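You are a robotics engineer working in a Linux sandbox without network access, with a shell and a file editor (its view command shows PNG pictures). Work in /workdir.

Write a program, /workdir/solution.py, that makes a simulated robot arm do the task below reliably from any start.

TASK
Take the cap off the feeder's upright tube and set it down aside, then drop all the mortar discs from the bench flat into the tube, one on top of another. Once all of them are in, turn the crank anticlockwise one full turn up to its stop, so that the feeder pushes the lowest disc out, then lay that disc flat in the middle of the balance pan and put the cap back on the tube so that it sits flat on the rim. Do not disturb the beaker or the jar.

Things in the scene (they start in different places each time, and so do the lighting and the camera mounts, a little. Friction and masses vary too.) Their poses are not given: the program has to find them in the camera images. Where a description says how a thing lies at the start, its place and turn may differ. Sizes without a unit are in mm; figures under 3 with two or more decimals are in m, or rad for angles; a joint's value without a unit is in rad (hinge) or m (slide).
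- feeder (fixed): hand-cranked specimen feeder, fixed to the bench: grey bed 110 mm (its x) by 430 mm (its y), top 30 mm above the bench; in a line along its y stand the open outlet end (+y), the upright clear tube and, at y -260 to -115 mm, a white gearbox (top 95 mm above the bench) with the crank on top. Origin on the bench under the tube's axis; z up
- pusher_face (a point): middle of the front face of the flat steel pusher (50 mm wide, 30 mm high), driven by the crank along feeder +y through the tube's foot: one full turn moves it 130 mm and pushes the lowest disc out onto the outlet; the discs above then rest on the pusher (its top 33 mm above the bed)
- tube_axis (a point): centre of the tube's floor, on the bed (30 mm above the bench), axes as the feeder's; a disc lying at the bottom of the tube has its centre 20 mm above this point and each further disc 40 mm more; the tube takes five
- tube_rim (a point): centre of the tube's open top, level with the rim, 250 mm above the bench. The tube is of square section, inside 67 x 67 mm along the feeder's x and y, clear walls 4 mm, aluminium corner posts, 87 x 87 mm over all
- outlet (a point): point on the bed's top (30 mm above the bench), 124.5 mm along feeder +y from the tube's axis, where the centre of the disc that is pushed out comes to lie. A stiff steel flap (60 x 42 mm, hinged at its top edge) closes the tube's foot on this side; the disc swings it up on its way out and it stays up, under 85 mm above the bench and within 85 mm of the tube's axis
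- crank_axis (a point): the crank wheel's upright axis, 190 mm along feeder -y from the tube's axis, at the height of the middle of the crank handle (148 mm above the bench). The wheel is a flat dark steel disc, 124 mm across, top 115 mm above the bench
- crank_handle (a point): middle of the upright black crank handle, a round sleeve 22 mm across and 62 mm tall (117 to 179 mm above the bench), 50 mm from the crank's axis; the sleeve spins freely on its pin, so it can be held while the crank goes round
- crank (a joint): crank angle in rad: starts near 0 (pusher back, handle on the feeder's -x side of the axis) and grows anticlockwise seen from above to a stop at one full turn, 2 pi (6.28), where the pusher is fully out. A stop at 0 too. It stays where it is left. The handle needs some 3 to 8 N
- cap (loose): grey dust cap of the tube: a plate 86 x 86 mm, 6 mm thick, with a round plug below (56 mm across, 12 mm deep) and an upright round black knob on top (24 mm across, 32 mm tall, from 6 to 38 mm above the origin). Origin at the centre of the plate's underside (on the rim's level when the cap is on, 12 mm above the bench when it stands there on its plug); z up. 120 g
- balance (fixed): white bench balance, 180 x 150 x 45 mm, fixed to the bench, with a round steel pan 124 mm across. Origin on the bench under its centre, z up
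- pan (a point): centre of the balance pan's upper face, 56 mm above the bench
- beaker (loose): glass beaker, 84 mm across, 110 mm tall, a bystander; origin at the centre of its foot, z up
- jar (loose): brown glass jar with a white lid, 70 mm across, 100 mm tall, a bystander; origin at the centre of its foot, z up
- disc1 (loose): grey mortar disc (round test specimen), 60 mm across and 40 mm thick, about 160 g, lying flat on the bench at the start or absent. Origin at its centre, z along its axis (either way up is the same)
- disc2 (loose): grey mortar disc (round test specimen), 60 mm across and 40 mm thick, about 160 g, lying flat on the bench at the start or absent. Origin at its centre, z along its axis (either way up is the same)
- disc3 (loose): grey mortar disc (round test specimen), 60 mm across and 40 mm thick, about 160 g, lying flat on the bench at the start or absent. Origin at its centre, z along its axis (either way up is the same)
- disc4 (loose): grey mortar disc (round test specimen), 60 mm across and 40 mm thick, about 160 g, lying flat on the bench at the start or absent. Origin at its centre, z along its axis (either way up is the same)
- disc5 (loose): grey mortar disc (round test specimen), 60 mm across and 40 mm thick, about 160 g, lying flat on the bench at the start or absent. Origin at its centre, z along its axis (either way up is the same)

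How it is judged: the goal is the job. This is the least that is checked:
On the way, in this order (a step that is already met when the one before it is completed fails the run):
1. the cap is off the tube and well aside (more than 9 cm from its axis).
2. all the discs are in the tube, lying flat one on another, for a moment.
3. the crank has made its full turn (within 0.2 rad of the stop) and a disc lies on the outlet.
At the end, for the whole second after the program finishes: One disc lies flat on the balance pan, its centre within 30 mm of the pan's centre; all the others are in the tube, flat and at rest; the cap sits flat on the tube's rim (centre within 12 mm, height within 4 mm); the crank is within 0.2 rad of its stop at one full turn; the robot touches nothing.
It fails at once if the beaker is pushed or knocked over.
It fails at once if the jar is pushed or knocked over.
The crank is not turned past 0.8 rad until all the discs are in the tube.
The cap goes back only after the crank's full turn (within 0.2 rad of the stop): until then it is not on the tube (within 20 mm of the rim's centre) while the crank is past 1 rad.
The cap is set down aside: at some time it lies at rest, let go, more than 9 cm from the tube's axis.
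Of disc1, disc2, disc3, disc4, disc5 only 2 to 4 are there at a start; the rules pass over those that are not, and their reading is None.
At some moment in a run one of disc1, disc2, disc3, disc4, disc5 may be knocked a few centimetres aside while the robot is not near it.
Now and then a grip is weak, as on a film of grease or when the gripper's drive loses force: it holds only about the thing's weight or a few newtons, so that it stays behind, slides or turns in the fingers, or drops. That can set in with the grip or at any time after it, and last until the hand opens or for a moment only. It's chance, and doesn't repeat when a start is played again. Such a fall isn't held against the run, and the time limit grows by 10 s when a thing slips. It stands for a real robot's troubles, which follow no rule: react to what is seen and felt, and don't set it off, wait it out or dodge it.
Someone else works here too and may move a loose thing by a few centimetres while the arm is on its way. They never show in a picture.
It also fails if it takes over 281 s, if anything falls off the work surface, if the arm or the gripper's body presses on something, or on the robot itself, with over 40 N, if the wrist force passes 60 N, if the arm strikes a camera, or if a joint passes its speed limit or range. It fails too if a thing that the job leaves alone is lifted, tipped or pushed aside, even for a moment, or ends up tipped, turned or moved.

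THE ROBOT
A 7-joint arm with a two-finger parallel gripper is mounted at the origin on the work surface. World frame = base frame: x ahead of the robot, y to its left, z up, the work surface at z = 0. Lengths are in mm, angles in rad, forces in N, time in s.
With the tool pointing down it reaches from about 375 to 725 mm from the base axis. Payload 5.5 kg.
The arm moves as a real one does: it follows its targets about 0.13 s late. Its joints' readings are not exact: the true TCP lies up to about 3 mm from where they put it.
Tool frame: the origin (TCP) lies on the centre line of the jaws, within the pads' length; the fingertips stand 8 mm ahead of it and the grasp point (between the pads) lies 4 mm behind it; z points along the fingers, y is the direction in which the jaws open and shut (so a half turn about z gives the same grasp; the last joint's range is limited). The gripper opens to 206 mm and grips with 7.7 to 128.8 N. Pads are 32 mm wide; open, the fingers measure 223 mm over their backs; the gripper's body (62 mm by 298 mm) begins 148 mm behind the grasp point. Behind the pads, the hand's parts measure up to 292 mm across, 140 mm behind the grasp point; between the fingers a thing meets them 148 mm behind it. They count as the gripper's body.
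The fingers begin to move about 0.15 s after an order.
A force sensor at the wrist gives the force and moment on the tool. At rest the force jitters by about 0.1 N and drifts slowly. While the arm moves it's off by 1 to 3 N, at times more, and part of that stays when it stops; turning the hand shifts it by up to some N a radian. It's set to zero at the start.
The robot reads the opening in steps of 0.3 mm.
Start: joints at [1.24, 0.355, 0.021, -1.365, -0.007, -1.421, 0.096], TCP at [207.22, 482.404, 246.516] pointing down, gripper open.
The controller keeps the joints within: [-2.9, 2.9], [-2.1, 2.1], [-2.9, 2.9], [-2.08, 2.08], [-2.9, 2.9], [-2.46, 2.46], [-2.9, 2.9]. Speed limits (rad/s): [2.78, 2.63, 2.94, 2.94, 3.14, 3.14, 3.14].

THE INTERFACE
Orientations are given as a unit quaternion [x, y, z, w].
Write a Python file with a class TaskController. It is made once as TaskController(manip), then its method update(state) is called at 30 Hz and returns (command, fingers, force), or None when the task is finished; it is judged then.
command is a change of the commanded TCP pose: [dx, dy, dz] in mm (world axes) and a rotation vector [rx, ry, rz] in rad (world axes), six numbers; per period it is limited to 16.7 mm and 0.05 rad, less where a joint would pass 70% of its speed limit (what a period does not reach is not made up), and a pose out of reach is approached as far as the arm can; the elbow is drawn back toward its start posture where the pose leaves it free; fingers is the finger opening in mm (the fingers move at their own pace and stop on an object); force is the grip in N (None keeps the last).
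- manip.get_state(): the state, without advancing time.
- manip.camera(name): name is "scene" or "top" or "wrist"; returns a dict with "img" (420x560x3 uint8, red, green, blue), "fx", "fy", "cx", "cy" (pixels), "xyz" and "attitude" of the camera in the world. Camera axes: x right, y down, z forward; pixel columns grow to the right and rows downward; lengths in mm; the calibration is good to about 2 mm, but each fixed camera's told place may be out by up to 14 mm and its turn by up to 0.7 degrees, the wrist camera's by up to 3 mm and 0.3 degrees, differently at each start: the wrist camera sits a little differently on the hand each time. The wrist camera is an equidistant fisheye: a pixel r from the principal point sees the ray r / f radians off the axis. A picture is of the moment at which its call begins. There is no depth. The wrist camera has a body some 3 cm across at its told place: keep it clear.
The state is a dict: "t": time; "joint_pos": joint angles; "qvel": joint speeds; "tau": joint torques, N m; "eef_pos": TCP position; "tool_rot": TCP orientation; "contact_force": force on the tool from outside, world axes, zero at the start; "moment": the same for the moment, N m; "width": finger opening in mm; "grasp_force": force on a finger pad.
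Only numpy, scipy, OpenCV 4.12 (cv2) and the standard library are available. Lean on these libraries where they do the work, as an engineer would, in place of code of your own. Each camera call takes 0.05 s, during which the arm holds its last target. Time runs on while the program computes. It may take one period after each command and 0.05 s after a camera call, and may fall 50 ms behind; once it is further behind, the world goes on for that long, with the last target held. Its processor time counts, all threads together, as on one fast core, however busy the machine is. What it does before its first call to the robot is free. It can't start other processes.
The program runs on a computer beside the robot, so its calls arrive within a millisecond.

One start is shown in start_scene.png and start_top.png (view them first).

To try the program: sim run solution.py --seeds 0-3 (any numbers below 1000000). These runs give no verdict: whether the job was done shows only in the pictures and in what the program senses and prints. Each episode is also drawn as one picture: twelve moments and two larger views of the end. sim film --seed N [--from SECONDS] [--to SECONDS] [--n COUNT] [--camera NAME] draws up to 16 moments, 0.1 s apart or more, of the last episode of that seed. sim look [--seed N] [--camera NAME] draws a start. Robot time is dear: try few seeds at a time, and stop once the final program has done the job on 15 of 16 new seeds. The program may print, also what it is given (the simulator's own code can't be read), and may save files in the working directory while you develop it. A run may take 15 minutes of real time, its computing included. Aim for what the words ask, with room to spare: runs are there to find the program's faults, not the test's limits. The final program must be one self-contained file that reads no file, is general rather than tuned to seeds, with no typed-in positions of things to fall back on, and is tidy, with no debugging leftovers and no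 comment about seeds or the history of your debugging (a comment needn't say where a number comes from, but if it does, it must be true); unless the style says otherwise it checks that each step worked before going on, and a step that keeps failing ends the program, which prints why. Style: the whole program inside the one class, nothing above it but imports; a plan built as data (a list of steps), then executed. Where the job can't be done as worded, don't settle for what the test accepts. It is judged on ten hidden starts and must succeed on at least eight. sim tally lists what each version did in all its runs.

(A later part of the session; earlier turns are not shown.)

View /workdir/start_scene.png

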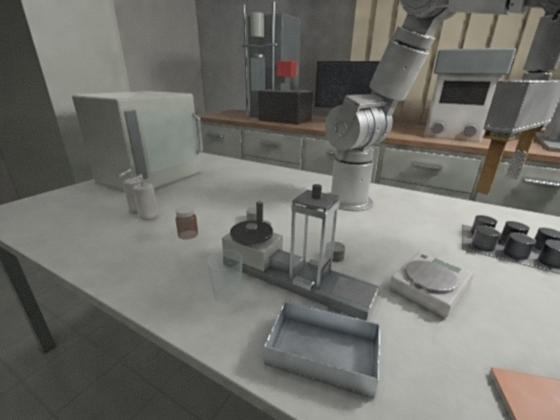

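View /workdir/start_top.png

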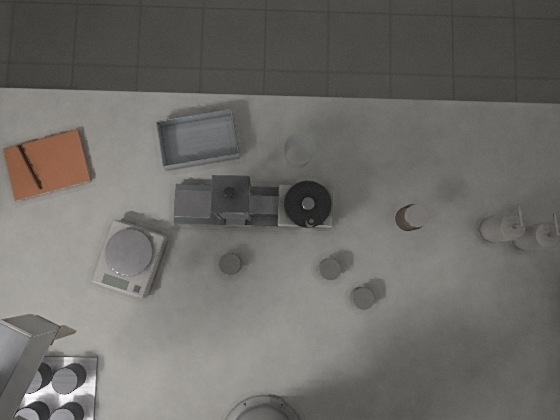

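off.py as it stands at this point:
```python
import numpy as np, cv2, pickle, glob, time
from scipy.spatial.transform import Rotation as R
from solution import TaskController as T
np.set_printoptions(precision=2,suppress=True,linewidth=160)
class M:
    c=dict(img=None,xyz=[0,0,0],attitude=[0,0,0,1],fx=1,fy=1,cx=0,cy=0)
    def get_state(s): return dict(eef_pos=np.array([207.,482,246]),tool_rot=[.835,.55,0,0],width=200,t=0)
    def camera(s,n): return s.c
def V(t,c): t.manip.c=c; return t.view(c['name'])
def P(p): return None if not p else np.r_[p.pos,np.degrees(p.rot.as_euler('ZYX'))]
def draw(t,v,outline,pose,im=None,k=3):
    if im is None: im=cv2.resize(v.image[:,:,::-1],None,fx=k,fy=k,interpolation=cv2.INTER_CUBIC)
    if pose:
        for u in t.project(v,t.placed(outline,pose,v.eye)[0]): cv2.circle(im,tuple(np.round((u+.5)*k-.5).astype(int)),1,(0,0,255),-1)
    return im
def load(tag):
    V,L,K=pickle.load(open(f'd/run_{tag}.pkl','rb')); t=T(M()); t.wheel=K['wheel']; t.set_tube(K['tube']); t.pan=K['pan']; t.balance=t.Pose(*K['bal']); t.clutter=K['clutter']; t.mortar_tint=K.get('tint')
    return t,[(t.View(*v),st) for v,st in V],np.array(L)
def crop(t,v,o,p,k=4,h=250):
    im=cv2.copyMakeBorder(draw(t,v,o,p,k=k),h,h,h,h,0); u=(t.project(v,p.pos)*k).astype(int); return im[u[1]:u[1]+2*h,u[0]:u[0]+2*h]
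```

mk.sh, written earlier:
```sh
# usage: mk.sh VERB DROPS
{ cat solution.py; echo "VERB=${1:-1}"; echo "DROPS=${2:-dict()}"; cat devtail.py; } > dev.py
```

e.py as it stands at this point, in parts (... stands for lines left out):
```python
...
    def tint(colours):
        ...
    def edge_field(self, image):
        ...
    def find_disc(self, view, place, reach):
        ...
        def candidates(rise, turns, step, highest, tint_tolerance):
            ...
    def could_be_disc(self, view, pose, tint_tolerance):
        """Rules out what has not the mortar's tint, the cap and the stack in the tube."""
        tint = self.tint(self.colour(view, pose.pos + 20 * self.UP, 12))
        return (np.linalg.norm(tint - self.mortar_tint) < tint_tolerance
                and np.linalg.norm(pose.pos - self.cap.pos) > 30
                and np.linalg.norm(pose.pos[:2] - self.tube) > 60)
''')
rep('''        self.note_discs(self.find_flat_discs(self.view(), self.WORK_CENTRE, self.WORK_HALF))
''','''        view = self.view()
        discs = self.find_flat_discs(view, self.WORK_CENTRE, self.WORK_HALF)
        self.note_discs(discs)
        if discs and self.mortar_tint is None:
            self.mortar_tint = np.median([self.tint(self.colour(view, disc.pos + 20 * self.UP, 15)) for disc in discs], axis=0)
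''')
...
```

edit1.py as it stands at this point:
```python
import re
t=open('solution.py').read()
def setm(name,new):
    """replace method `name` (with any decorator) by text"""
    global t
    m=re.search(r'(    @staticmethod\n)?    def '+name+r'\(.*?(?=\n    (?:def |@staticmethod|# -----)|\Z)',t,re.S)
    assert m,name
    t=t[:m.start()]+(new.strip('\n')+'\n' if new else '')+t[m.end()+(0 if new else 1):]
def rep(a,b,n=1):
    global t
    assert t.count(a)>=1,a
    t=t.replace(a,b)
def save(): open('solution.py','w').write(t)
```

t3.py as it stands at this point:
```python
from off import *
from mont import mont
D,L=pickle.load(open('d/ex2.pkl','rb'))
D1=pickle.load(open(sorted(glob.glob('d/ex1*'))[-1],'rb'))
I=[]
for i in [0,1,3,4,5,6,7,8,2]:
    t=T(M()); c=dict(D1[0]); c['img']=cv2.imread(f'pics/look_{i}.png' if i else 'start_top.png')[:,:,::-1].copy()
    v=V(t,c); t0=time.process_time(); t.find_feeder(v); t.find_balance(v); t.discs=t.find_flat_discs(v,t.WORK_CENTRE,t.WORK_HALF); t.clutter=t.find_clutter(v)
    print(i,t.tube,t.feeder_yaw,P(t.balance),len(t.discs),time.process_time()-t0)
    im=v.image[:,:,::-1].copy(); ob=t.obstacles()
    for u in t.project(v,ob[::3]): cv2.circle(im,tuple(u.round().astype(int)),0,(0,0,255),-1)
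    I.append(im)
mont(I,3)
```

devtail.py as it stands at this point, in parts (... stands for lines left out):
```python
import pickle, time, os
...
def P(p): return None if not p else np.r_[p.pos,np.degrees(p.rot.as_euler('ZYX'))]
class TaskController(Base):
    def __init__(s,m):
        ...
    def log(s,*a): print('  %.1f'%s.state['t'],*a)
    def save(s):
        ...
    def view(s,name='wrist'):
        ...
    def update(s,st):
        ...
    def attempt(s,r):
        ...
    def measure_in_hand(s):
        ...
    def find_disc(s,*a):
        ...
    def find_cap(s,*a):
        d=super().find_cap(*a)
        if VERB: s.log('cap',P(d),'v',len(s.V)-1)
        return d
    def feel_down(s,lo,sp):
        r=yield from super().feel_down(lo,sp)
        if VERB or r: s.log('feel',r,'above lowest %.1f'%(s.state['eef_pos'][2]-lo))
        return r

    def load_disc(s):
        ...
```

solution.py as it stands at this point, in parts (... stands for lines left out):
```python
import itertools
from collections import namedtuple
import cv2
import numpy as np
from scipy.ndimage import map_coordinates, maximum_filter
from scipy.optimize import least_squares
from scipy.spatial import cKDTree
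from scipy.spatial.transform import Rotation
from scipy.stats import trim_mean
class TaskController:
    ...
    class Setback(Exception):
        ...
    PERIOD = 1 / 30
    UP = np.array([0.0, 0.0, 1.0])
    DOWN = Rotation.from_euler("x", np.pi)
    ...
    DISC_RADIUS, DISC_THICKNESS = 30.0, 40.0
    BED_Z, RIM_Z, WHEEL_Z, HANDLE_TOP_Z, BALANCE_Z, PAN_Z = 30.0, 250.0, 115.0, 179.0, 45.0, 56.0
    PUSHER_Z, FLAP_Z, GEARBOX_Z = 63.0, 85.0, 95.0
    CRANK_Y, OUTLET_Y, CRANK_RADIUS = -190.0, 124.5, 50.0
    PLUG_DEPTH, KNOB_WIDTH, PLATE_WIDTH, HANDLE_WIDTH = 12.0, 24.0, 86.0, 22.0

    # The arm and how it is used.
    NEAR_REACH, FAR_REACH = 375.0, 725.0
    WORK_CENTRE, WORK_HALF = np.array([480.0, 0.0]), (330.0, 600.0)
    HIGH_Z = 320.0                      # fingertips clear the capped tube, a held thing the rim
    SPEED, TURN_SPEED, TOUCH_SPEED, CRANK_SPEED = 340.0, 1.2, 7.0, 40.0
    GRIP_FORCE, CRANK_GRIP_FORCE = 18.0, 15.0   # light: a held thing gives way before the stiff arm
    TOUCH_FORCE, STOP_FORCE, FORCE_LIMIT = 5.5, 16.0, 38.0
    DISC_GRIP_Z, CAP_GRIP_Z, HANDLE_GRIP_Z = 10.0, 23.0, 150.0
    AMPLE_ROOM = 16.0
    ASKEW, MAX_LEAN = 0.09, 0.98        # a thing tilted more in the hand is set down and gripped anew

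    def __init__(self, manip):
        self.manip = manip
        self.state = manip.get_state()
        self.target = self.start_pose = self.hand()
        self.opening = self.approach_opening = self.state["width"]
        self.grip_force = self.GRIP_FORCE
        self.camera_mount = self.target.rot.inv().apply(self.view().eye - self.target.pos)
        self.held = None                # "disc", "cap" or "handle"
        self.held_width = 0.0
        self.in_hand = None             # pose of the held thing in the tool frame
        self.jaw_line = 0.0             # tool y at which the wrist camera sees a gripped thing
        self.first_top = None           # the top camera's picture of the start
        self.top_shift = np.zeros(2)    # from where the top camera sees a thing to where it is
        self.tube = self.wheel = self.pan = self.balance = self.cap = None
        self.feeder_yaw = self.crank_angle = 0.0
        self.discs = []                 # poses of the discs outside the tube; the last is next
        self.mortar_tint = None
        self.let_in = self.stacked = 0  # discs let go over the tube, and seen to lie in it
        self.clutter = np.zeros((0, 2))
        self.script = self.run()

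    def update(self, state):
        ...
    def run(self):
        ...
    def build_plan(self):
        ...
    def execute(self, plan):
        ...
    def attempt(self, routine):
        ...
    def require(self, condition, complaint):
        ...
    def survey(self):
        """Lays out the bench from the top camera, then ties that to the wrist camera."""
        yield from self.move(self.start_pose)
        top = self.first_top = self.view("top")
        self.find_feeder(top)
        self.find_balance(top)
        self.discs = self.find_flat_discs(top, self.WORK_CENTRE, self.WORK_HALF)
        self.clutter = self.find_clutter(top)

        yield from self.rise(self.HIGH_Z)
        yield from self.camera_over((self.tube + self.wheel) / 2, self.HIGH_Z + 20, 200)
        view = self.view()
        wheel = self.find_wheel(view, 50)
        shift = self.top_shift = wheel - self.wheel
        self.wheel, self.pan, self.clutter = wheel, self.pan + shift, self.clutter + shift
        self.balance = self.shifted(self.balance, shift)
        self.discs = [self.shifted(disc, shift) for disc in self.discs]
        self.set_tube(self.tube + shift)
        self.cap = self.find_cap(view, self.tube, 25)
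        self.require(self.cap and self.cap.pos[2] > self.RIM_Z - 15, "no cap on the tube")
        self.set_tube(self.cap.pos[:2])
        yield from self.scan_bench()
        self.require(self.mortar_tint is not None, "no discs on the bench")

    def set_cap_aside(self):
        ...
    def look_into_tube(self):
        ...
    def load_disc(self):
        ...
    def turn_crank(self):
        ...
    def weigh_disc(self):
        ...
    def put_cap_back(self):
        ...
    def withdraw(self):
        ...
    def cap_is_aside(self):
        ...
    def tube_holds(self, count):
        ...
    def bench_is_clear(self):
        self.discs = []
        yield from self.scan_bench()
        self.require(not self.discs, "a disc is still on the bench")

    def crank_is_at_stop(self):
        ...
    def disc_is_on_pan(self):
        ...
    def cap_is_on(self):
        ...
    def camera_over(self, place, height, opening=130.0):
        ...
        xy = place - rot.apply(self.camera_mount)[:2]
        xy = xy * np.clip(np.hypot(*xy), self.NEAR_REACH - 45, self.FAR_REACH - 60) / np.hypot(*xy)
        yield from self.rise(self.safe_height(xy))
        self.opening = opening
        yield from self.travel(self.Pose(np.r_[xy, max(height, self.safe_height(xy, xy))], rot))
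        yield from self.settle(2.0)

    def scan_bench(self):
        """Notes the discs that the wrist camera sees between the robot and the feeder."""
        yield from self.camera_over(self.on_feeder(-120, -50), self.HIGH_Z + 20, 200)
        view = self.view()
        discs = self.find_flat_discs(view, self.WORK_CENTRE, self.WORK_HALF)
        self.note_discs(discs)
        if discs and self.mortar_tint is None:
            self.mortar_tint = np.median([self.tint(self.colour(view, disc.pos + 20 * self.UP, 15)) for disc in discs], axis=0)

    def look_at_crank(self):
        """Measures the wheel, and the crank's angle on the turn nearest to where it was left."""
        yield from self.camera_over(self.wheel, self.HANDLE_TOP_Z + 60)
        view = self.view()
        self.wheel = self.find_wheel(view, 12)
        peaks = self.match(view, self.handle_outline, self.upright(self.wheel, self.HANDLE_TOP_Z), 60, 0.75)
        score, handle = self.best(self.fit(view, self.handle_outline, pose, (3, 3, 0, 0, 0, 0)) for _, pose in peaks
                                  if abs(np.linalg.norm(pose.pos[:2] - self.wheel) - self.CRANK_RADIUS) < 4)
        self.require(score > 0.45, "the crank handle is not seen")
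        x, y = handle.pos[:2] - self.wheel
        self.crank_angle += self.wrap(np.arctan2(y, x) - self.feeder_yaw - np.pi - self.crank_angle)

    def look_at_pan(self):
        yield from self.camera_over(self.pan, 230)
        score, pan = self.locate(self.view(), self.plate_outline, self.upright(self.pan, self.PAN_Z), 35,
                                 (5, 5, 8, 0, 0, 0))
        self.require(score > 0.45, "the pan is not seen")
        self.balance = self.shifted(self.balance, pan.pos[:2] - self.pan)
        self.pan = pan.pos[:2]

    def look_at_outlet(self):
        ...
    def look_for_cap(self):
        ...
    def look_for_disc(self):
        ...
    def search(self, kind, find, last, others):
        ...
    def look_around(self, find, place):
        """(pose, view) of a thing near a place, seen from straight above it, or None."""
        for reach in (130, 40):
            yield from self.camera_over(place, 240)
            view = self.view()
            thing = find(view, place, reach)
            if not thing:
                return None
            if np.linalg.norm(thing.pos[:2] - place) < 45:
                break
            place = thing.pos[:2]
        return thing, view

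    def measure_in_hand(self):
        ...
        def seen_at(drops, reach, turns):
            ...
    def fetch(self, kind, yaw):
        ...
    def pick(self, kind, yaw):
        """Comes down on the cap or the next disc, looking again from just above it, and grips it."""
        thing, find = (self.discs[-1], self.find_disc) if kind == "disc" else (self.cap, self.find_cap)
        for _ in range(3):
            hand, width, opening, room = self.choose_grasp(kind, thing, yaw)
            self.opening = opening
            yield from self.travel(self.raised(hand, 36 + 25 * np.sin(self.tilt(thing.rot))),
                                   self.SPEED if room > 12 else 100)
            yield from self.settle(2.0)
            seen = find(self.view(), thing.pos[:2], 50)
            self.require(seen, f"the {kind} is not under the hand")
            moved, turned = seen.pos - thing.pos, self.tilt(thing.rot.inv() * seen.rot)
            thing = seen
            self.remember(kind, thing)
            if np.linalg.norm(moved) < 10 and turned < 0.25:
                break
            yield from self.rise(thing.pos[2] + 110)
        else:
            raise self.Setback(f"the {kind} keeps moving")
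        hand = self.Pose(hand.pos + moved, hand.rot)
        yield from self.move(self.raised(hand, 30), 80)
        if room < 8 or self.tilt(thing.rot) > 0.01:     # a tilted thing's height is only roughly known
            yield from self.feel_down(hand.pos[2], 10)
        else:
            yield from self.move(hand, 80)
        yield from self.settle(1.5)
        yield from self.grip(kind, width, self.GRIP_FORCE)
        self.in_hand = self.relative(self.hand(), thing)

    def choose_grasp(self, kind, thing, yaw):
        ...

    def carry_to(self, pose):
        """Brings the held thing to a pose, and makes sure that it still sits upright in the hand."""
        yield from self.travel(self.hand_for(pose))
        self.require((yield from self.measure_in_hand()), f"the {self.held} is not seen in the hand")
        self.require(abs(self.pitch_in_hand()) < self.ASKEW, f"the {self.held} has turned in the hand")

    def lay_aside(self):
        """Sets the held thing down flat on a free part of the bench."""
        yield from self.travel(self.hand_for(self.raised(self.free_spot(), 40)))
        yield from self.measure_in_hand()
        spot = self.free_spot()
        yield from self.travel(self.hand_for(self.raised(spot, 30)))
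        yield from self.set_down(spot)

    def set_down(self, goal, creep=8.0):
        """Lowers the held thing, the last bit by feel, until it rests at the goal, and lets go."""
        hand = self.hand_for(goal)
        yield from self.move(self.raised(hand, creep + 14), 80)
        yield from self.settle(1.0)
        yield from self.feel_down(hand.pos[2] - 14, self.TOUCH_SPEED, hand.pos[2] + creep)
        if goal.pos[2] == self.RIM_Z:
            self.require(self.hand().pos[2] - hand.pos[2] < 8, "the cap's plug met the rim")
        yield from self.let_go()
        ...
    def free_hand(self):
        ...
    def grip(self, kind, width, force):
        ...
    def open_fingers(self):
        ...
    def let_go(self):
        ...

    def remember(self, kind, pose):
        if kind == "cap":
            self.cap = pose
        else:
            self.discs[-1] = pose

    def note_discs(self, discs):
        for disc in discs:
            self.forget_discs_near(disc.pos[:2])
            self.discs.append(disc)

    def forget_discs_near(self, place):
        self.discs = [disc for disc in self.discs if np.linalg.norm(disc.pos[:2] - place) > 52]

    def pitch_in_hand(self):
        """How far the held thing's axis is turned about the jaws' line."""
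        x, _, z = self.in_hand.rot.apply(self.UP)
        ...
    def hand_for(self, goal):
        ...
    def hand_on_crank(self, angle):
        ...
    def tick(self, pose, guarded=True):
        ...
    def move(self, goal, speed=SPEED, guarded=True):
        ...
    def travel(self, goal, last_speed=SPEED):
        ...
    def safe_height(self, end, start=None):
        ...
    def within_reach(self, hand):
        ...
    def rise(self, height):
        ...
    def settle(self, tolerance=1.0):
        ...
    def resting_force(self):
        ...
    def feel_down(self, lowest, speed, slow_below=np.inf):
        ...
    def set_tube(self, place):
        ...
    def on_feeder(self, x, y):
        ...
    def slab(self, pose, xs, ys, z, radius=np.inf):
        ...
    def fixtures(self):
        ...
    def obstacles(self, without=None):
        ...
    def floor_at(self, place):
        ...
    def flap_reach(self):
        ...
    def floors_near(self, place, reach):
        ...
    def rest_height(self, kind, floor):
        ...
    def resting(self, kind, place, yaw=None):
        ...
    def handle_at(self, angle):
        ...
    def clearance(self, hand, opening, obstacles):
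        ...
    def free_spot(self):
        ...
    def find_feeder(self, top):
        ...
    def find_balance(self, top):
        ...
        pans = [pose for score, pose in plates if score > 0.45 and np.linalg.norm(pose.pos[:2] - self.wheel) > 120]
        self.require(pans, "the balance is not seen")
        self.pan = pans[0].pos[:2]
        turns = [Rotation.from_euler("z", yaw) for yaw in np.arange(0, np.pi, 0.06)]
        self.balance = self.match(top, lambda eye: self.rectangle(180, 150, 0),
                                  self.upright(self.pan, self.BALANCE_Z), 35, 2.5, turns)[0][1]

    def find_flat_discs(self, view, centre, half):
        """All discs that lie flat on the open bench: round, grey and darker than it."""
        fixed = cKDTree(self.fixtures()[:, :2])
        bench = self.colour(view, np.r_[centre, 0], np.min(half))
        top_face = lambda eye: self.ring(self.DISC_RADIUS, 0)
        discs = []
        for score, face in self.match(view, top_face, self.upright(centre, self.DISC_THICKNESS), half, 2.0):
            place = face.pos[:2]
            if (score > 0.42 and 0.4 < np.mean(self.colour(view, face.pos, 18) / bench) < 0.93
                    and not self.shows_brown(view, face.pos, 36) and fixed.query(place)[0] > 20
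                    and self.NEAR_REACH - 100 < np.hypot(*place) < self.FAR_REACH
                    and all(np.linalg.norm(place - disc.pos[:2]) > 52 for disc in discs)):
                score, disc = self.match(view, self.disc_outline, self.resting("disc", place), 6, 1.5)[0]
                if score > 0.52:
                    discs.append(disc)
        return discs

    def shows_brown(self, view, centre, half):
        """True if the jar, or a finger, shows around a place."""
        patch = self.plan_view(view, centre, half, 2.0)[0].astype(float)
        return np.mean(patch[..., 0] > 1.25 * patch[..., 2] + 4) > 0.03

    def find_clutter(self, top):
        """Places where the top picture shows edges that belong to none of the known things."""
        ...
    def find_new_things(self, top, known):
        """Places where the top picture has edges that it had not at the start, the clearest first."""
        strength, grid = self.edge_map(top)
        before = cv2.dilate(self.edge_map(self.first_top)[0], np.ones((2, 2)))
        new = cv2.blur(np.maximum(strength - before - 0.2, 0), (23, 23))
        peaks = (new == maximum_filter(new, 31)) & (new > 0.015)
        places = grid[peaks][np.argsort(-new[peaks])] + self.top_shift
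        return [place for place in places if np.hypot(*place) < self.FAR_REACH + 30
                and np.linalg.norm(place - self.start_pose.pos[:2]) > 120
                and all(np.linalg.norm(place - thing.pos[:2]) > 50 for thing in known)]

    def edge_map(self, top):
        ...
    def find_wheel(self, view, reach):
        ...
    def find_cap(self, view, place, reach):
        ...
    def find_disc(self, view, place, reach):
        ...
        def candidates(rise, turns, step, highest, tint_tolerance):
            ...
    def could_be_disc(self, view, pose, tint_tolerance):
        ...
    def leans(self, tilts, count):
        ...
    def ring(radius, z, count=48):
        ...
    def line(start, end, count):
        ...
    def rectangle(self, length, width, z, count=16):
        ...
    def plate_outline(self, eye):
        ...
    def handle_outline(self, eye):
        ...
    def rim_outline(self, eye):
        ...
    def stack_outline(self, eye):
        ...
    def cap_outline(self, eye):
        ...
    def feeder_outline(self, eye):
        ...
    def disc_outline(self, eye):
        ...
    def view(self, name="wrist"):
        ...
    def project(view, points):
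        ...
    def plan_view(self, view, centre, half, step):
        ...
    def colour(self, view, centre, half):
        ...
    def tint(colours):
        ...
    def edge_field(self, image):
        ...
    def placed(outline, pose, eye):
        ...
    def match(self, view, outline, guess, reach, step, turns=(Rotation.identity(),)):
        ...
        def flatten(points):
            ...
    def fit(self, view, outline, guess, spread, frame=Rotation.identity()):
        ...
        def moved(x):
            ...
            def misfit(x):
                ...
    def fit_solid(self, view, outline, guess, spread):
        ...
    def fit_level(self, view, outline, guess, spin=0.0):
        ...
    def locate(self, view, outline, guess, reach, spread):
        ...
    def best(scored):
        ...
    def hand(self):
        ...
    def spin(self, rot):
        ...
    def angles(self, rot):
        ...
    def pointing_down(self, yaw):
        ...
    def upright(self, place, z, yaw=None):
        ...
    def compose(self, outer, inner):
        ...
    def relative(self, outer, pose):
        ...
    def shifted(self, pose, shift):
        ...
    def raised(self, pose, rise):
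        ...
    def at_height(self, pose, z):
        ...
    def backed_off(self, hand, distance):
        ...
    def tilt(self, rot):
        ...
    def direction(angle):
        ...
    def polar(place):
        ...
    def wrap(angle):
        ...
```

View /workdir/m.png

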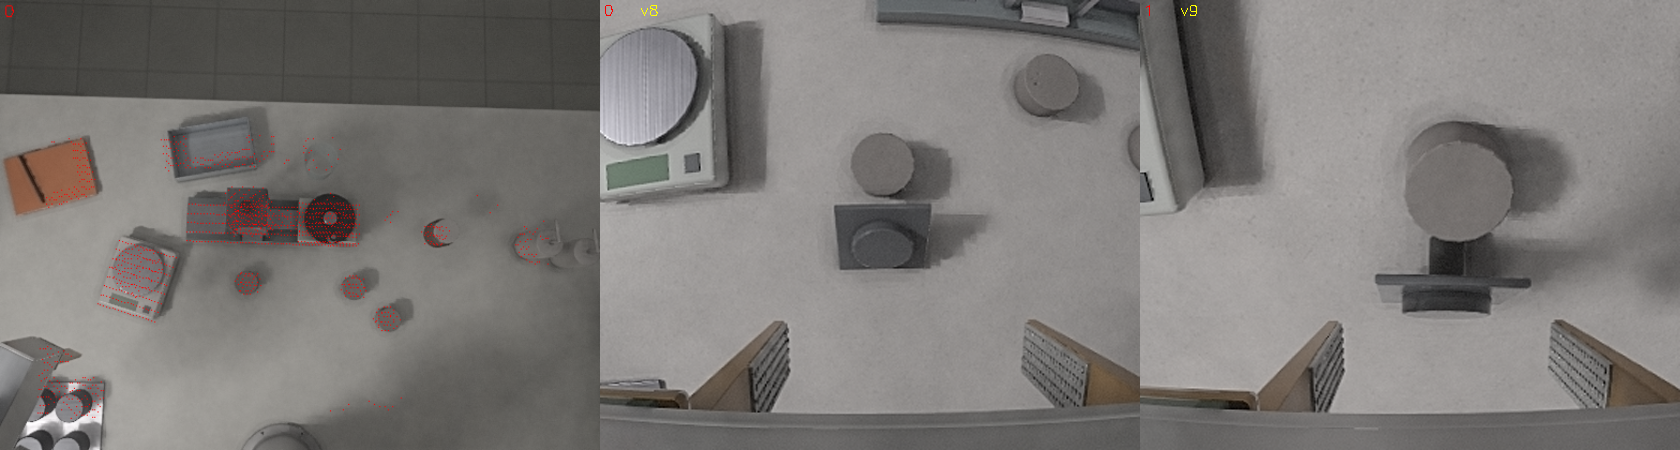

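```bash
cd /workdir; cat > e.py <<'EOF'
exec(open('edit1.py').read())
rep('''        yield from self.scan_bench()
        self.require(self.mortar_tint is not None, "no discs on the bench")
''','''        yield from self.count_discs()
''')
setm('scan_bench','''
    def scan_bench(self):
        """(view, discs) that the wrist camera sees between the robot and the feeder."""
        yield from self.camera_over(self.on_feeder(-120, -50), self.HIGH_Z + 20, 200)
        view = self.view()
        return view, self.find_flat_discs(view, self.WORK_CENTRE, self.WORK_HALF)

    def count_discs(self):
        """Keeps the discs that both cameras see, and those that a closer look confirms."""
        from_top = self.discs
        view, from_wrist = yield from self.scan_bench()
        self.discs = [disc for disc in from_wrist if self.any_near(from_top, disc.pos[:2])]
        self.require(self.discs, "no discs on the bench")
        self.mortar_tint = np.median([self.tint(self.colour(view, disc.pos + 20 * self.UP, 15))
                                      for disc in self.discs], axis=0)
        yield from self.confirm_discs(from_wrist + from_top)

    def confirm_discs(self, doubtful):
        for disc in doubtful:
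            if not self.any_near(self.discs, disc.pos[:2]):
                yield from self.camera_over(disc.pos[:2], self.LOOK_Z)
                self.note_discs(filter(None, [self.find_disc(self.view(), disc.pos[:2], 50)]))
''')
rep('''        self.discs = []
        yield from self.scan_bench()
''','''        self.discs = []
        _, discs = yield from self.scan_bench()
        yield from self.confirm_discs(discs)
''')
rep("self.camera_over(place, 240)","self.camera_over(place, self.LOOK_Z)")
rep("self.camera_over(self.pan, 230)","self.camera_over(self.pan, self.LOOK_Z)")
rep("self.camera_over(self.wheel, self.HANDLE_TOP_Z + 60)","self.camera_over(self.wheel, self.LOOK_Z)")
rep("    SPEED, TURN_SPEED","    LOOK_Z = 240.0\n    SPEED, TURN_SPEED")
setm('note_discs','''
    def note_discs(self, discs):
        for disc in discs:
            self.discs = [old for old in self.discs if not self.any_near([old], disc.pos[:2])] + [disc]
''')
setm('forget_discs_near','''
    @staticmethod
    def any_near(things, place):
        """True if a thing is nearer to a place than a second disc could lie."""
        return any(np.linalg.norm(thing.pos[:2] - place) < 52 for thing in things)
''')
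rep("and all(np.linalg.norm(place - thing.pos[:2]) > 50 for thing in known)]","and not self.any_near(known, place)]")
setm('find_flat_discs','''
    def find_flat_discs(self, view, centre, half):
        """All discs that lie flat on the open bench: round, darker than it and no bluer."""
        fixed = cKDTree(self.fixtures()[:, :2])
        bench = self.colour(view, np.r_[centre, 0], np.min(half))
        top_face = lambda eye: self.ring(self.DISC_RADIUS, 0)
        discs = []
        for score, face in self.match(view, top_face, self.upright(centre, self.DISC_THICKNESS), half, 2.0):
            place, colour = face.pos[:2], self.colour(view, face.pos, 18)
            if (score > 0.42 and 0.45 < colour.mean() / bench.mean() < 0.95
                    and self.tint(colour)[0] > self.tint(bench)[0] - 0.02
                    and not self.shows_brown(view, face.pos, 36) and fixed.query(place)[0] > 20
                    and self.NEAR_REACH - 100 < np.hypot(*place) < self.FAR_REACH
                    and not self.any_near(discs, place)):
                score, disc = self.match(view, self.disc_outline, self.resting("disc", place), 6, 1.5)[0]
                if score > 0.52:
                    discs.append(disc)
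        return discs
''')
rep('''            seen = find(self.view(), thing.pos[:2], 50)
''','''            # An overturned cap is edge-on to the camera from here.
            seen = thing if width == self.PLATE_WIDTH else find(self.view(), thing.pos[:2], 50)
''')
setm('lay_aside','''
    def lay_aside(self):
        """Sets the held thing down flat on a free part of the bench."""
        spot = self.free_spot()
        yield from self.travel(self.hand_for(self.raised(spot, 35)))
        if abs(self.pitch_in_hand()) < self.MAX_LEAN:
            yield from self.measure_in_hand()
            if abs(self.pitch_in_hand()) > self.ASKEW:
                spot = self.free_spot()
                yield from self.travel(self.hand_for(self.raised(spot, 35)))
        yield from self.set_down(spot)
''')
save()
EOF
python3 e.py; python3 t3.py | cut -c1-2,60-
sh mk.sh 1 "{1:1.78,'side':2}"; sim run dev.py --seeds 4 | grep -v '== '
```

```text
0   162.02   0.     0.  ] 4 1.9062570740000002
1     9.95   0.     0.  ] 2 1.916419764
3    -4.03   0.     0.  ] 3 1.9317425109999995
4   173.31   0.     0.  ] 3 1.9672061149999989
5    -4.03   0.     0.  ] 4 1.9534428110000004
6    -3.76   0.     0.  ] 2 1.9096237130000002
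7   161.35   0.     0.  ] 3 1.9530739369999992
8   164.75   0.     0.  ] 2 1.9716903799999983
2  174.16   0.     0.  ] 4 1.8774927959999985
seed 4: stopped at 34.01 s: the program stopped with an error, or used up its computing time (34.01 s, 4.79 s of it while the program computed)
  peaks (forces smoothed over 0.04 s; joint_speed as a share of its limit): {'wrist_N': 5.41, 'joint_speed': 0.46}
  printed:
    Traceback (most recent call last):
      File "/workdir/dev.py", line 1187, in update
        r=super().update(st)
      File "/workdir/dev.py", line 74, in update
        command = next(self.script, None)
      File "/workdir/dev.py", line 81, in run
        if (yield from self.execute(self.build_plan())):
            ^^^^^^^^^^^^^^^^^^^^^^^^^^^^^^^^^^^^^^^^^^
      File "/workdir/dev.py", line 107, in execute
        trouble = yield from self.attempt(step.action)
                  ^^^^^^^^^^^^^^^^^^^^^^^^^^^^^^^^^^^^
      File "/workdir/dev.py", line 1196, in attempt
        x=yield from super().attempt(r)
          ^^^^^^^^^^^^^^^^^^^^^^^^^^^^^
      File "/workdir/dev.py", line 122, in attempt
        yield from routine()
      File "/workdir/dev.py", line 160, in set_cap_aside
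        yield from self.lay_aside()
      File "/workdir/dev.py", line 482, in lay_aside
        yield from self.set_down(spot)
      File "/workdir/dev.py", line 489, in set_down
        yield from self.feel_down(hand.pos[2] - 14, self.TOUCH_SPEED, hand.pos[2] + creep)
                   ~~~~~~~~~~~~~~^^^^^^^^^^^^^^^^^^^^^^^^^^^^^^^^^^^^^^^^^^^^^^^^^^^^^^^^^
    TypeError: TaskController.feel_down() takes 3 positional arguments but 4 were given
    tag 9134
      5.4 cap [588.7  -7.1 250.   -3.2   0.    0. ] v 2
      7.6 cap [590.3  -6.7 250.   -3.2   0.    0. ] v 4
      9.4 cap [589.6  -7.1 250.   -3.2   0.    0. ] v 5
      13.1 TEST DROP cap [451.1 219.8 312.8]
      15.4 cap [327.1 190.8  35.  171.9  47.1 177.7] v 6
      18.4 cap [ 326.6  189.6   35.   174.2   45.5 -176.8] v 7
    20 s, set the cap aside: the cap slipped out of the hand; the cap is not standing aside
      20.5 cap [ 326.7  189.6   35.   173.5   45.3 -177. ] v 8
      26.7 feel False above lowest 0.6
seed 4 drawn, picture: /workdir/pics/film_13_4.png
1 run
```

```bash
cd /workdir; sed -i 's/def feel_down(s,lo,sp):/def feel_down(s,lo,*sp):/; s/super().feel_down(lo,sp)/super().feel_down(lo,*sp)/' devtail.py; wc -l solution.py; grep -o 'def [a-z_]*' solution.py | sort | uniq -d
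sed -i 's/len(t.discs),time/len(t.discs),[(d.pos[:2],t.tint(t.colour(v,d.pos+[0,0,20],18))-t.tint(t.colour(v,np.r_[480,0,0],330)),round(t.colour(v,d.pos+[0,0,20],18).mean()\/t.colour(v,np.r_[480,0,0],330).mean(),2)) for d in t.discs],time/' t3.py; python3 t3.py | sed 's/array//g; s/, dtype=float32//g; s/np.float64//g' | cut -c80-
sh mk.sh 1 "{1:1.78,'side':2}"; sim run dev.py --seeds 4 | grep -v '== '
```

```text
1166 solution.py
  ] 4 [(([454. , 123.5]), ([0.01, 0.  ]), (0.72)), (([ 435.5, -143. ]), ([ 0., -0.]), (0.81)), (([ 355.5, -222. ]), ([ 0.01, -0.  ]), (0.82)), (([ 566.5, -356. ]), ([ 0.01, -0.01]), (0.94))] 1.9709170969999998
  ] 2 [(([438.,  36.]), ([ 0.01, -0.  ]), (0.79)), (([ 372.5, -195.5]), ([ 0.01, -0.  ]), (0.72))] 2.008289636
  ] 3 [(([416., 229.]), ([ 0.02, -0.01]), (0.76)), (([418.5, 102. ]), ([ 0.02, -0.01]), (0.74)), (([432., -10.]), ([ 0.02, -0.01]), (0.73))] 1.9389429360000001
  ] 3 [(([440.,  56.]), ([0.01, 0.01]), (0.78)), (([428.5, 181. ]), ([0.01, 0.01]), (0.87)), (([434., -50.]), ([0.  , 0.01]), (0.77))] 1.4938299210000006
  ] 4 [(([390. , 190.5]), ([ 0.02, -0.  ]), (0.79)), (([ 388., -110.]), ([ 0.02, -0.  ]), (0.68)), (([ 349.5, -273.5]), ([ 0.02, -0.  ]), (0.64)), (([457.5,  16. ]), ([ 0.02, -0.  ]), (0.75))] 1.6228760210000015
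  ] 2 [(([428. , 104.5]), ([ 0.03, -0.01]), (0.67)), (([ 437.5, -127. ]), ([ 0.03, -0.01]), (0.5))] 1.6383257100000002
  ] 3 [(([419.5, 242. ]), ([ 0.04, -0.01]), (0.73)), (([401.5, -72. ]), ([ 0.03, -0.01]), (0.86)), (([467.5,  79.5]), ([ 0.04, -0.01]), (0.7))] 1.5633451120000004
  ] 2 [(([451.5,  78. ]), ([ 0.01, -0.  ]), (0.76)), (([ 388., -186.]), ([ 0.02, -0.  ]), (0.69))] 1.5605387319999995
 ] 4 [(([395.5, 210. ]), ([0.02, 0.01]), (0.72)), (([ 457. , -222.5]), ([0.02, 0.01]), (0.71)), (([408., -52.]), ([0.02, 0.01]), (0.69)), (([428. ,  85.5]), ([0.02, 0.01]), (0.64))] 1.6405500469999996
seed 4: stopped at 281.01 s: out of time (281.01 s, 9.79 s of it while the program computed)
  peaks (forces smoothed over 0.04 s; joint_speed as a share of its limit): {'wrist_N': 21.38, 'joint_speed': 0.7}
  printed:
    tag 4e2a
      5.8 cap [588.7  -7.  250.   -3.2   0.    0. ] v 2
      8.2 cap [590.3  -6.6 250.   -3.2   0.    0. ] v 4
      10.1 cap [589.5  -7.2 250.   -3.2   0.    0. ] v 5
      14.2 TEST DROP cap [450.7 219.4 312.8]
      16.5 cap [321.5 197.3  35.  159.3  43.2 178.1] v 6
      19.5 cap [ 319.1  197.    35.   161.4   45.5 -177.8] v 7
    21 s, set the cap aside: the cap slipped out of the hand; the cap is not standing aside
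      21.5 cap [ 319.   196.9   35.   160.9   45.4 -178.1] v 8
      28.2 feel False above lowest 0.6
      37.5 feel True above lowest 15.6
      41.7 cap [ 228.8 -390.    12.   -52.7    0.     0. ] v 9
      48.5 disc [ 369.1 -294.7   20.    -5.8    0.     0. ] v 11
      50.3 disc [ 370.8 -295.5   20.    -5.8    0.     0. ] v 12
      51.7 TEST leave on side [ 388.7 -470.2   36. ]
      64.9 disc [ 378.5 -481.5   29.4  -50.7   39.2  -90. ] v 13
      68.3 disc [ 379.8 -483.5   29.2  -51.4   39.2  -90. ] v 14
      72.7 feel False above lowest 0.4
      81.4 feel True above lowest 12.9
      86.3 disc [ 380.  -469.6   20.    -5.8    0.     0. ] v 15
      89.1 disc [ 381.7 -470.9   20.    -5.8    0.     0. ] v 16
      97.2 True pitch -2.3 in hand disc [ 0.7  0.  15.4] v 17
      101.7 feel False above lowest 0.6
      108.0 disc [ 402.6 -124.7   20.    -6.     0.     0. ] v 19
      110.1 disc [ 403.7 -124.9   20.    -6.     0.     0. ] v 20
      113.0 disc [ 404.6 -126.    20.    -6.     0.     0. ] v 21
      115.8 TEST leave on side [ 388.7 -470.2   36. ]
      132.0 disc [ 378.5 -479.5   28.8  -50.8   39.   -90. ] v 22
      135.9 disc [ 379.2 -481.6   28.6  -51.4   39.   -90. ] v 23
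      140.5 feel False above lowest 0.4
      148.7 feel True above lowest 11.2
      154.1 disc [ 381.2 -471.7   20.    -6.     0.     0. ] v 24
      156.9 disc [ 382.7 -473.2   20.    -6.     0.     0. ] v 25
      165.0 True pitch -2.2 in hand disc [ 1.5  0.  15.2] v 26
      169.5 feel False above lowest 0.4
      175.2 disc [468.4   4.   20.   -6.    0.    0. ] v 28
      177.3 disc [469.2   3.9  20.   -6.    0.    0. ] v 29
      183.3 disc [470.1   3.1  20.   -6.    0.    0. ] v 30
      189.5 True pitch -2.7 in hand disc [ 0.7 -0.1 14.5] v 31
      194.0 feel False above lowest 0.8
      200.3 disc [397.7 177.3  20.   -5.9   0.    0. ] v 33
      203.1 disc [397.9 176.8  20.   -5.9   0.    0. ] v 34
      210.1 True pitch -2.5 in hand disc [ 0.1  0.1 15.7] v 35
      214.6 feel False above lowest 0.4
      248.4 disc [603.2 118.7  50.   -5.9   0.    0. ] v 41
      250.1 disc [603.4 118.6  50.   -5.9   0.    0. ] v 42
      254.7 disc [604.2 116.9  50.   -5.9   0.    0. ] v 43
      260.4 True pitch -3.4 in hand disc [-0.   0.2 18. ] v 44
      265.3 feel True above lowest 8.6
      270.2 disc [510.  406.   76.   -5.9   0.    0. ] v 45
      278.0 cap [ 228.4 -389.7   12.   -52.9    0.     0. ] v 46
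seed 4 drawn, picture: /workdir/pics/film_14_4.png
1 run
```

```bash
cd /workdir; python3 -c "
from off import *
t,VV,L=load('4e2a')" 2>&1 | tail -1; ls d; cat solution.py | sed -n 1,420p
```

```text
FileNotFoundError: [Errno 2] No such file or directory: 'd/run_4e2a.pkl'
ex1_1799227056.pkl
ex2.pkl
run_1a55.pkl
run_2277850.pkl
run_2c7b.pkl
run_67c1.pkl
run_6816.pkl
run_aa49.pkl
import itertools
from collections import namedtuple

import cv2
import numpy as np
from scipy.ndimage import map_coordinates, maximum_filter
from scipy.optimize import least_squares
from scipy.spatial import cKDTree
from scipy.spatial.transform import Rotation
from scipy.stats import trim_mean


class TaskController:
    """Loads the specimen feeder, cranks one disc out, weighs it and closes the tube again.

    The top camera gives the layout; the wrist camera measures each thing by fitting its outline
    just before it is gripped, and again in the hand. Whatever takes time is a generator that
    yields one command per period. Lengths are in mm, angles in rad, forces in N.
    """

    Pose = namedtuple("Pose", "pos rot")
    Step = namedtuple("Step", "name action check tries check_first", defaults=(4, False))
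    View = namedtuple("View", "image eye axes focal centre fisheye")

    class Setback(Exception):
        """A try at a step went wrong."""

    PERIOD = 1 / 30
    UP = np.array([0.0, 0.0, 1.0])
    DOWN = Rotation.from_euler("x", np.pi)

    # The things.
    DISC_RADIUS, DISC_THICKNESS = 30.0, 40.0
    BED_Z, RIM_Z, WHEEL_Z, HANDLE_TOP_Z, BALANCE_Z, PAN_Z = 30.0, 250.0, 115.0, 179.0, 45.0, 56.0
    PUSHER_Z, FLAP_Z, GEARBOX_Z = 63.0, 85.0, 95.0
    CRANK_Y, OUTLET_Y, CRANK_RADIUS = -190.0, 124.5, 50.0
    PLUG_DEPTH, KNOB_WIDTH, PLATE_WIDTH, HANDLE_WIDTH = 12.0, 24.0, 86.0, 22.0

    # The arm and how it is used.
    NEAR_REACH, FAR_REACH = 375.0, 725.0
    WORK_CENTRE, WORK_HALF = np.array([480.0, 0.0]), (330.0, 600.0)
    HIGH_Z = 320.0                      # fingertips clear the capped tube, a held thing the rim
    LOOK_Z = 240.0
    SPEED, TURN_SPEED, TOUCH_SPEED, CRANK_SPEED = 340.0, 1.2, 7.0, 40.0
    GRIP_FORCE, CRANK_GRIP_FORCE = 18.0, 15.0   # light: a held thing gives way before the stiff arm
    TOUCH_FORCE, STOP_FORCE, FORCE_LIMIT = 5.5, 16.0, 38.0
    DISC_GRIP_Z, CAP_GRIP_Z, HANDLE_GRIP_Z = 10.0, 23.0, 150.0
    AMPLE_ROOM = 16.0
    ASKEW, MAX_LEAN = 0.09, 0.98        # a thing tilted more in the hand is set down and gripped anew

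    def __init__(self, manip):
        self.manip = manip
        self.state = manip.get_state()
        self.target = self.start_pose = self.hand()
        self.opening = self.approach_opening = self.state["width"]
        self.grip_force = self.GRIP_FORCE
        self.camera_mount = self.target.rot.inv().apply(self.view().eye - self.target.pos)
        self.held = None                # "disc", "cap" or "handle"
        self.held_width = 0.0
        self.in_hand = None             # pose of the held thing in the tool frame
        self.jaw_line = 0.0             # tool y at which the wrist camera sees a gripped thing
        self.first_top = None           # the top camera's picture of the start
        self.top_shift = np.zeros(2)    # from where the top camera sees a thing to where it is
        self.tube = self.wheel = self.pan = self.balance = self.cap = None
        self.feeder_yaw = self.crank_angle = 0.0
        self.discs = []                 # poses of the discs outside the tube; the last is next
        self.mortar_tint = None
        self.let_in = self.stacked = 0  # discs let go over the tube, and seen to lie in it
        self.clutter = np.zeros((0, 2))
        self.script = self.run()

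    def update(self, state):
        self.state = state
        command = next(self.script, None)
        return None if command is None else (command, self.opening, self.grip_force)

    # ------------------------------------------------------------------ the plan

    def run(self):
        if (yield from self.execute([self.Step("find the things", self.survey, None, 3)])):
            if (yield from self.execute(self.build_plan())):
                print("The job is done.")

    def build_plan(self):
        step = self.Step
        return [
            step("set the cap aside", self.set_cap_aside, self.cap_is_aside),
            step("measure the open tube", self.look_into_tube, None, 3),
            *[step(f"load disc {n}", self.load_disc, lambda n=n: self.tube_holds(n), 5)
              for n in range(1, len(self.discs) + 1)],
            step("load any disc left over", self.load_disc, self.bench_is_clear, 4, True),
            step("turn the crank", self.turn_crank, self.crank_is_at_stop, 5),
            step("measure the pan", self.look_at_pan, None, 3),
            step("find the disc pushed out", self.look_at_outlet, None, 3),
            step("lay the disc on the pan", self.weigh_disc, self.disc_is_on_pan, 5),
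            step("put the cap back", self.put_cap_back, self.cap_is_on, 5),
            step("keep the disc on the pan", self.weigh_disc, self.disc_is_on_pan, 2, True),
            step("withdraw", self.withdraw, None, 1),
        ]

    def execute(self, plan):
        """Tries each step until its check passes; False if a step runs out of tries."""
        for step in plan:
            if step.check_first and not (yield from self.attempt(step.check)):
                continue
            for _ in range(step.tries):
                trouble = yield from self.attempt(step.action)
                if step.check:
                    finding = yield from self.attempt(step.check)
                    trouble = finding and "; ".join(filter(None, (trouble, finding)))
                if not trouble:
                    break
                print(f"{self.state['t']:.0f} s, {step.name}: {trouble}")
            else:
                print(f"Giving up: could not {step.name} ({trouble}).")
                return False
        return True

    def attempt(self, routine):
        """Runs an action or a check; returns what went wrong, with the hand empty, or None."""
        try:
            yield from routine()
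        except self.Setback as setback:
            yield from self.free_hand()
            return str(setback)
        return None

    def require(self, condition, complaint):
        if not condition:
            raise self.Setback(complaint)

    # ------------------------------------------------------------------ actions

    def survey(self):
        """Lays out the bench from the top camera, then ties that to the wrist camera."""
        yield from self.move(self.start_pose)
        top = self.first_top = self.view("top")
        self.find_feeder(top)
        self.find_balance(top)
        self.discs = self.find_flat_discs(top, self.WORK_CENTRE, self.WORK_HALF)
        self.clutter = self.find_clutter(top)

        yield from self.rise(self.HIGH_Z)
        yield from self.camera_over((self.tube + self.wheel) / 2, self.HIGH_Z + 20, 200)
        view = self.view()
        wheel = self.find_wheel(view, 50)
        shift = self.top_shift = wheel - self.wheel
        self.wheel, self.pan, self.clutter = wheel, self.pan + shift, self.clutter + shift
        self.balance = self.shifted(self.balance, shift)
        self.discs = [self.shifted(disc, shift) for disc in self.discs]
        self.set_tube(self.tube + shift)
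        self.cap = self.find_cap(view, self.tube, 25)
        self.require(self.cap and self.cap.pos[2] > self.RIM_Z - 15, "no cap on the tube")
        self.set_tube(self.cap.pos[:2])
        yield from self.count_discs()

    def set_cap_aside(self):
        yield from self.look_for_cap()
        yield from self.pick("cap", self.feeder_yaw)
        yield from self.lay_aside()

    def look_into_tube(self):
        """Measures the rim, and the number of discs from the apparent size of the top one."""
        yield from self.camera_over(self.tube, self.HIGH_Z)
        view = self.view()
        score, rim = self.locate(view, self.rim_outline, self.upright(self.tube, self.RIM_Z), 10,
                                 (5, 5, 5, 0, 0, 0.03))
        self.require(score > 0.5, "the tube's rim is not seen")
        self.set_tube(rim.pos[:2])
        levels = self.BED_Z + self.DISC_THICKNESS * (np.arange(5) + 0.5)
        fits = [self.locate(view, self.stack_outline, self.upright(self.tube, z), 6, (5, 5, 15, 0, 0, 0))
                for z in levels]
        counts = [(score, int(np.abs(levels - top.pos[2]).argmin()) + 1) for score, top in fits]
        # A disc that lay on top and no longer shows clearly has been covered by the next.
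        _, count = self.best((score, count) for score, count in counts
                             if (score > 0.6 and count >= self.stacked) or 0 < self.stacked < count <= self.let_in)
        self.require((count or 0) <= self.let_in, "a disc is stuck in the tube")
        self.stacked = count or self.stacked

    def load_disc(self):
        """Holds a disc by its upper half, lowers the other half into the tube and lets go."""
        yield from self.fetch("disc", self.feeder_yaw)
        over_tube = self.upright(self.tube, self.RIM_Z + 50)
        yield from self.carry_to(over_tube)
        yield from self.move(self.hand_for(self.at_height(over_tube, self.RIM_Z + 29)), 100)
        yield from self.settle(0.6)
        self.require(not (yield from self.feel_down(self.RIM_Z + 14, 14)), "the disc met the rim")
        yield from self.let_go()
        yield from self.rise(self.HIGH_Z)

    def turn_crank(self):
        """Takes the handle round from where it stands, and feels for the stop at the end."""
        yield from self.look_at_crank()
        angle = self.crank_angle
        self.opening = 60.0
        yield from self.travel(self.at_height(self.hand_on_crank(angle), self.HANDLE_TOP_Z + 20))
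        yield from self.move(self.hand_on_crank(angle), 120)
        yield from self.settle()
        rest = yield from self.resting_force()
        yield from self.grip("handle", self.HANDLE_WIDTH, self.CRANK_GRIP_FORCE)
        speed = 0.0
        while angle < 2 * np.pi + 0.15:
            to_go = (2 * np.pi - 0.12 - angle) * self.CRANK_RADIUS
            speed = min(speed + 3, self.CRANK_SPEED, max(2.5 * to_go, self.TOUCH_SPEED))
            angle += speed * self.PERIOD / self.CRANK_RADIUS
            self.crank_angle = angle
            yield from self.tick(self.hand_on_crank(angle))
            heading = self.feeder_yaw + angle
            resistance = (self.state["contact_force"] - rest) @ [-np.sin(heading), np.cos(heading), 0]
            if to_go < 0 and resistance > self.STOP_FORCE:
                break
        self.open_fingers()
        yield from self.tick(self.hand_on_crank(angle - 0.04), guarded=False)
        yield from self.let_go()
        yield from self.rise(self.HANDLE_TOP_Z + 40)

    def weigh_disc(self):
        yield from self.fetch("disc", self.feeder_yaw + np.pi / 2)
        on_pan = self.upright(self.pan, self.PAN_Z + self.DISC_THICKNESS / 2, self.angles(self.target.rot)[0])
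        yield from self.carry_to(self.raised(on_pan, 30))
        yield from self.set_down(on_pan)

    def put_cap_back(self):
        yield from self.fetch("cap", self.feeder_yaw)
        seated = self.upright(self.tube, self.RIM_Z)
        yield from self.carry_to(self.raised(seated, 40))
        yield from self.set_down(seated, self.PLUG_DEPTH + 3)

    def withdraw(self):
        yield from self.rise(self.HIGH_Z)
        yield from self.settle()

    # ------------------------------------------------------------------ checks

    def cap_is_aside(self):
        yield from self.look_for_cap()
        self.require(np.linalg.norm(self.cap.pos[:2] - self.tube) > 150
                     and self.cap.pos[2] < self.PLUG_DEPTH + 8 and self.cap.rot.apply(self.UP)[2] > 0.98,
                     "the cap is not standing aside")

    def tube_holds(self, count):
        before = self.stacked
        yield from self.look_into_tube()
        if self.stacked > before:
            self.discs = self.discs[:-1]
        self.require(self.stacked >= count, f"the tube holds {self.stacked} discs, not {count}")

    def bench_is_clear(self):
        self.discs = []
        _, discs = yield from self.scan_bench()
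        yield from self.confirm_discs(discs)
        self.require(not self.discs, "a disc is still on the bench")

    def crank_is_at_stop(self):
        yield from self.look_at_crank()
        self.require(self.crank_angle > 2 * np.pi - 0.08, f"the crank is at {self.crank_angle:.2f} rad")

    def disc_is_on_pan(self):
        yield from self.look_for_disc()
        disc = self.discs[-1]
        self.require(np.linalg.norm(disc.pos[:2] - self.pan) < 12 and self.tilt(disc.rot) < 0.15,
                     "the disc is not flat in the middle of the pan")

    def cap_is_on(self):
        yield from self.look_for_cap()
        self.require(np.linalg.norm(self.cap.pos[:2] - self.tube) < 8
                     and abs(self.cap.pos[2] - self.RIM_Z) < 8 and self.tilt(self.cap.rot) < 0.07,
                     "the cap is not seated on the rim")

    # ------------------------------------------------------------------ looking

    def camera_over(self, place, height, opening=130.0):
        """Brings the wrist camera straight over a place, or as near as the arm reaches."""
        rot = self.pointing_down(self.feeder_yaw)
        xy = place - rot.apply(self.camera_mount)[:2]
        xy = xy * np.clip(np.hypot(*xy), self.NEAR_REACH - 45, self.FAR_REACH - 60) / np.hypot(*xy)
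        yield from self.rise(self.safe_height(xy))
        self.opening = opening
        yield from self.travel(self.Pose(np.r_[xy, max(height, self.safe_height(xy, xy))], rot))
        yield from self.settle(2.0)

    def scan_bench(self):
        """(view, discs) that the wrist camera sees between the robot and the feeder."""
        yield from self.camera_over(self.on_feeder(-120, -50), self.HIGH_Z + 20, 200)
        view = self.view()
        return view, self.find_flat_discs(view, self.WORK_CENTRE, self.WORK_HALF)

    def count_discs(self):
        """Keeps the discs that both cameras see, and those that a closer look confirms."""
        from_top = self.discs
        view, from_wrist = yield from self.scan_bench()
        self.discs = [disc for disc in from_wrist if self.any_near(from_top, disc.pos[:2])]
        self.require(self.discs, "no discs on the bench")
        self.mortar_tint = np.median([self.tint(self.colour(view, disc.pos + 20 * self.UP, 15))
                                      for disc in self.discs], axis=0)
        yield from self.confirm_discs(from_wrist + from_top)

    def confirm_discs(self, doubtful):
        for disc in doubtful:
            if not self.any_near(self.discs, disc.pos[:2]):
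                yield from self.camera_over(disc.pos[:2], self.LOOK_Z)
                self.note_discs(filter(None, [self.find_disc(self.view(), disc.pos[:2], 50)]))

    def look_at_crank(self):
        """Measures the wheel, and the crank's angle on the turn nearest to where it was left."""
        yield from self.camera_over(self.wheel, self.LOOK_Z)
        view = self.view()
        self.wheel = self.find_wheel(view, 12)
        peaks = self.match(view, self.handle_outline, self.upright(self.wheel, self.HANDLE_TOP_Z), 60, 0.75)
        score, handle = self.best(self.fit(view, self.handle_outline, pose, (3, 3, 0, 0, 0, 0)) for _, pose in peaks
                                  if abs(np.linalg.norm(pose.pos[:2] - self.wheel) - self.CRANK_RADIUS) < 4)
        self.require(score > 0.45, "the crank handle is not seen")
        x, y = handle.pos[:2] - self.wheel
        self.crank_angle += self.wrap(np.arctan2(y, x) - self.feeder_yaw - np.pi - self.crank_angle)

    def look_at_pan(self):
        yield from self.camera_over(self.pan, self.LOOK_Z)
        score, pan = self.locate(self.view(), self.plate_outline, self.upright(self.pan, self.PAN_Z), 35,
                                 (5, 5, 8, 0, 0, 0))
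        self.require(score > 0.45, "the pan is not seen")
        self.balance = self.shifted(self.balance, pan.pos[:2] - self.pan)
        self.pan = pan.pos[:2]

    def look_at_outlet(self):
        self.discs = [self.upright(self.on_feeder(0, self.OUTLET_Y), self.BED_Z + self.DISC_THICKNESS / 2)]
        yield from self.look_for_disc()

    def look_for_cap(self):
        self.cap, _ = yield from self.search("cap", self.find_cap, self.cap, self.discs)

    def look_for_disc(self):
        """Finds the next disc, and with it any that have come to lie near it."""
        last = self.discs[-1] if self.discs else None
        disc, view = yield from self.search("disc", self.find_disc, last, [self.cap, *self.discs[:-1]])
        self.discs = self.discs[:-1]
        self.note_discs([*self.find_flat_discs(view, disc.pos[:2], 160), disc])

    def search(self, kind, find, last, others):
        """Looks around a thing's last known pose, then wherever the top camera shows something new."""
        if last:
            found = yield from self.look_around(find, last.pos[:2])
            if found:
                return found
        yield from self.travel(self.start_pose)
        for place in self.find_new_things(self.view("top"), others)[:4]:
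            found = yield from self.look_around(find, place)
            if found:
                return found
        raise self.Setback(f"the {kind} is not found")

    def look_around(self, find, place):
        """(pose, view) of a thing near a place, seen from straight above it, or None."""
        for reach in (130, 40):
            yield from self.camera_over(place, self.LOOK_Z)
            view = self.view()
            thing = find(view, place, reach)
            if not thing:
                return None
            if np.linalg.norm(thing.pos[:2] - place) < 45:
                break
            place = thing.pos[:2]
        return thing, view

    def measure_in_hand(self):
        """Fits the held thing's outline to learn how it sits between the fingers; False if unseen."""
        yield from self.settle(2.0)
        view, hand = self.view(), self.hand()
        outline = self.disc_outline if self.held == "disc" else self.cap_outline
        expected = self.compose(hand, self.in_hand)
        about = lambda axis, angles: [Rotation.from_rotvec(angle * axis) for angle in angles]
        spins = about(expected.rot.apply(self.UP), np.linspace(-0.09, 0.09, 7) if self.held == "cap" else [0])
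        pitches = about(hand.rot.apply([0, 1, 0]), np.linspace(-0.75, 0.75, 11))

        def seen_at(drops, reach, turns):
            _, pose = self.best(self.match(view, outline, self.raised(expected, -drop), reach, 0.75, turns)[0]
                                for drop in drops)
            return self.fit(view, outline, pose, (5, 5, 3, 0.005, 0.1, 0.05), hand.rot)

        score, as_gripped = seen_at((-3, 0, 3, 6), 5, spins)
        score, seen = self.best([(score + 0.15, as_gripped), seen_at((-6, 0, 6, 12), 14, pitches)])
        if score < 0.45:
            return False
        self.in_hand = self.relative(hand, seen)
        if abs(self.pitch_in_hand()) < self.ASKEW:
            self.jaw_line = float(np.clip(self.in_hand.pos[1], -5, 5))
        return True

    # ------------------------------------------------------------------ handling

    def fetch(self, kind, yaw):
        """Ends with the thing upright in the hand; one that lies or is gripped askew is righted first."""
        for _ in range(3):
            yield from self.look_for_disc() if kind == "disc" else self.look_for_cap()
            yield from self.pick(kind, yaw)
            if abs(self.pitch_in_hand()) < self.ASKEW:
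                return
            yield from self.lay_aside()
        raise self.Setback(f"the {kind} cannot be gripped upright")

    def pick(self, kind, yaw):
        """Comes down on the cap or the next disc, looking again from just above it, and grips it."""
        thing, find = (self.discs[-1], self.find_disc) if kind == "disc" else (self.cap, self.find_cap)
        for _ in range(3):
            hand, width, opening, room = self.choose_grasp(kind, thing, yaw)
            self.opening = opening
            yield from self.travel(self.raised(hand, 36 + 25 * np.sin(self.tilt(thing.rot))),
                                   self.SPEED if room > 12 else 100)
            yield from self.settle(2.0)
            # An overturned cap is edge-on to the camera from here.
            seen = thing if width == self.PLATE_WIDTH else find(self.view(), thing.pos[:2], 50)
            self.require(seen, f"the {kind} is not under the hand")
            moved, turned = seen.pos - thing.pos, self.tilt(thing.rot.inv() * seen.rot)
            thing = seen
            self.remember(kind, thing)
            if np.linalg.norm(moved) < 10 and turned < 0.25:
                break
            yield from self.rise(thing.pos[2] + 110)
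        else:
            raise self.Setback(f"the {kind} keeps moving")
        hand = self.Pose(hand.pos + moved, hand.rot)
```

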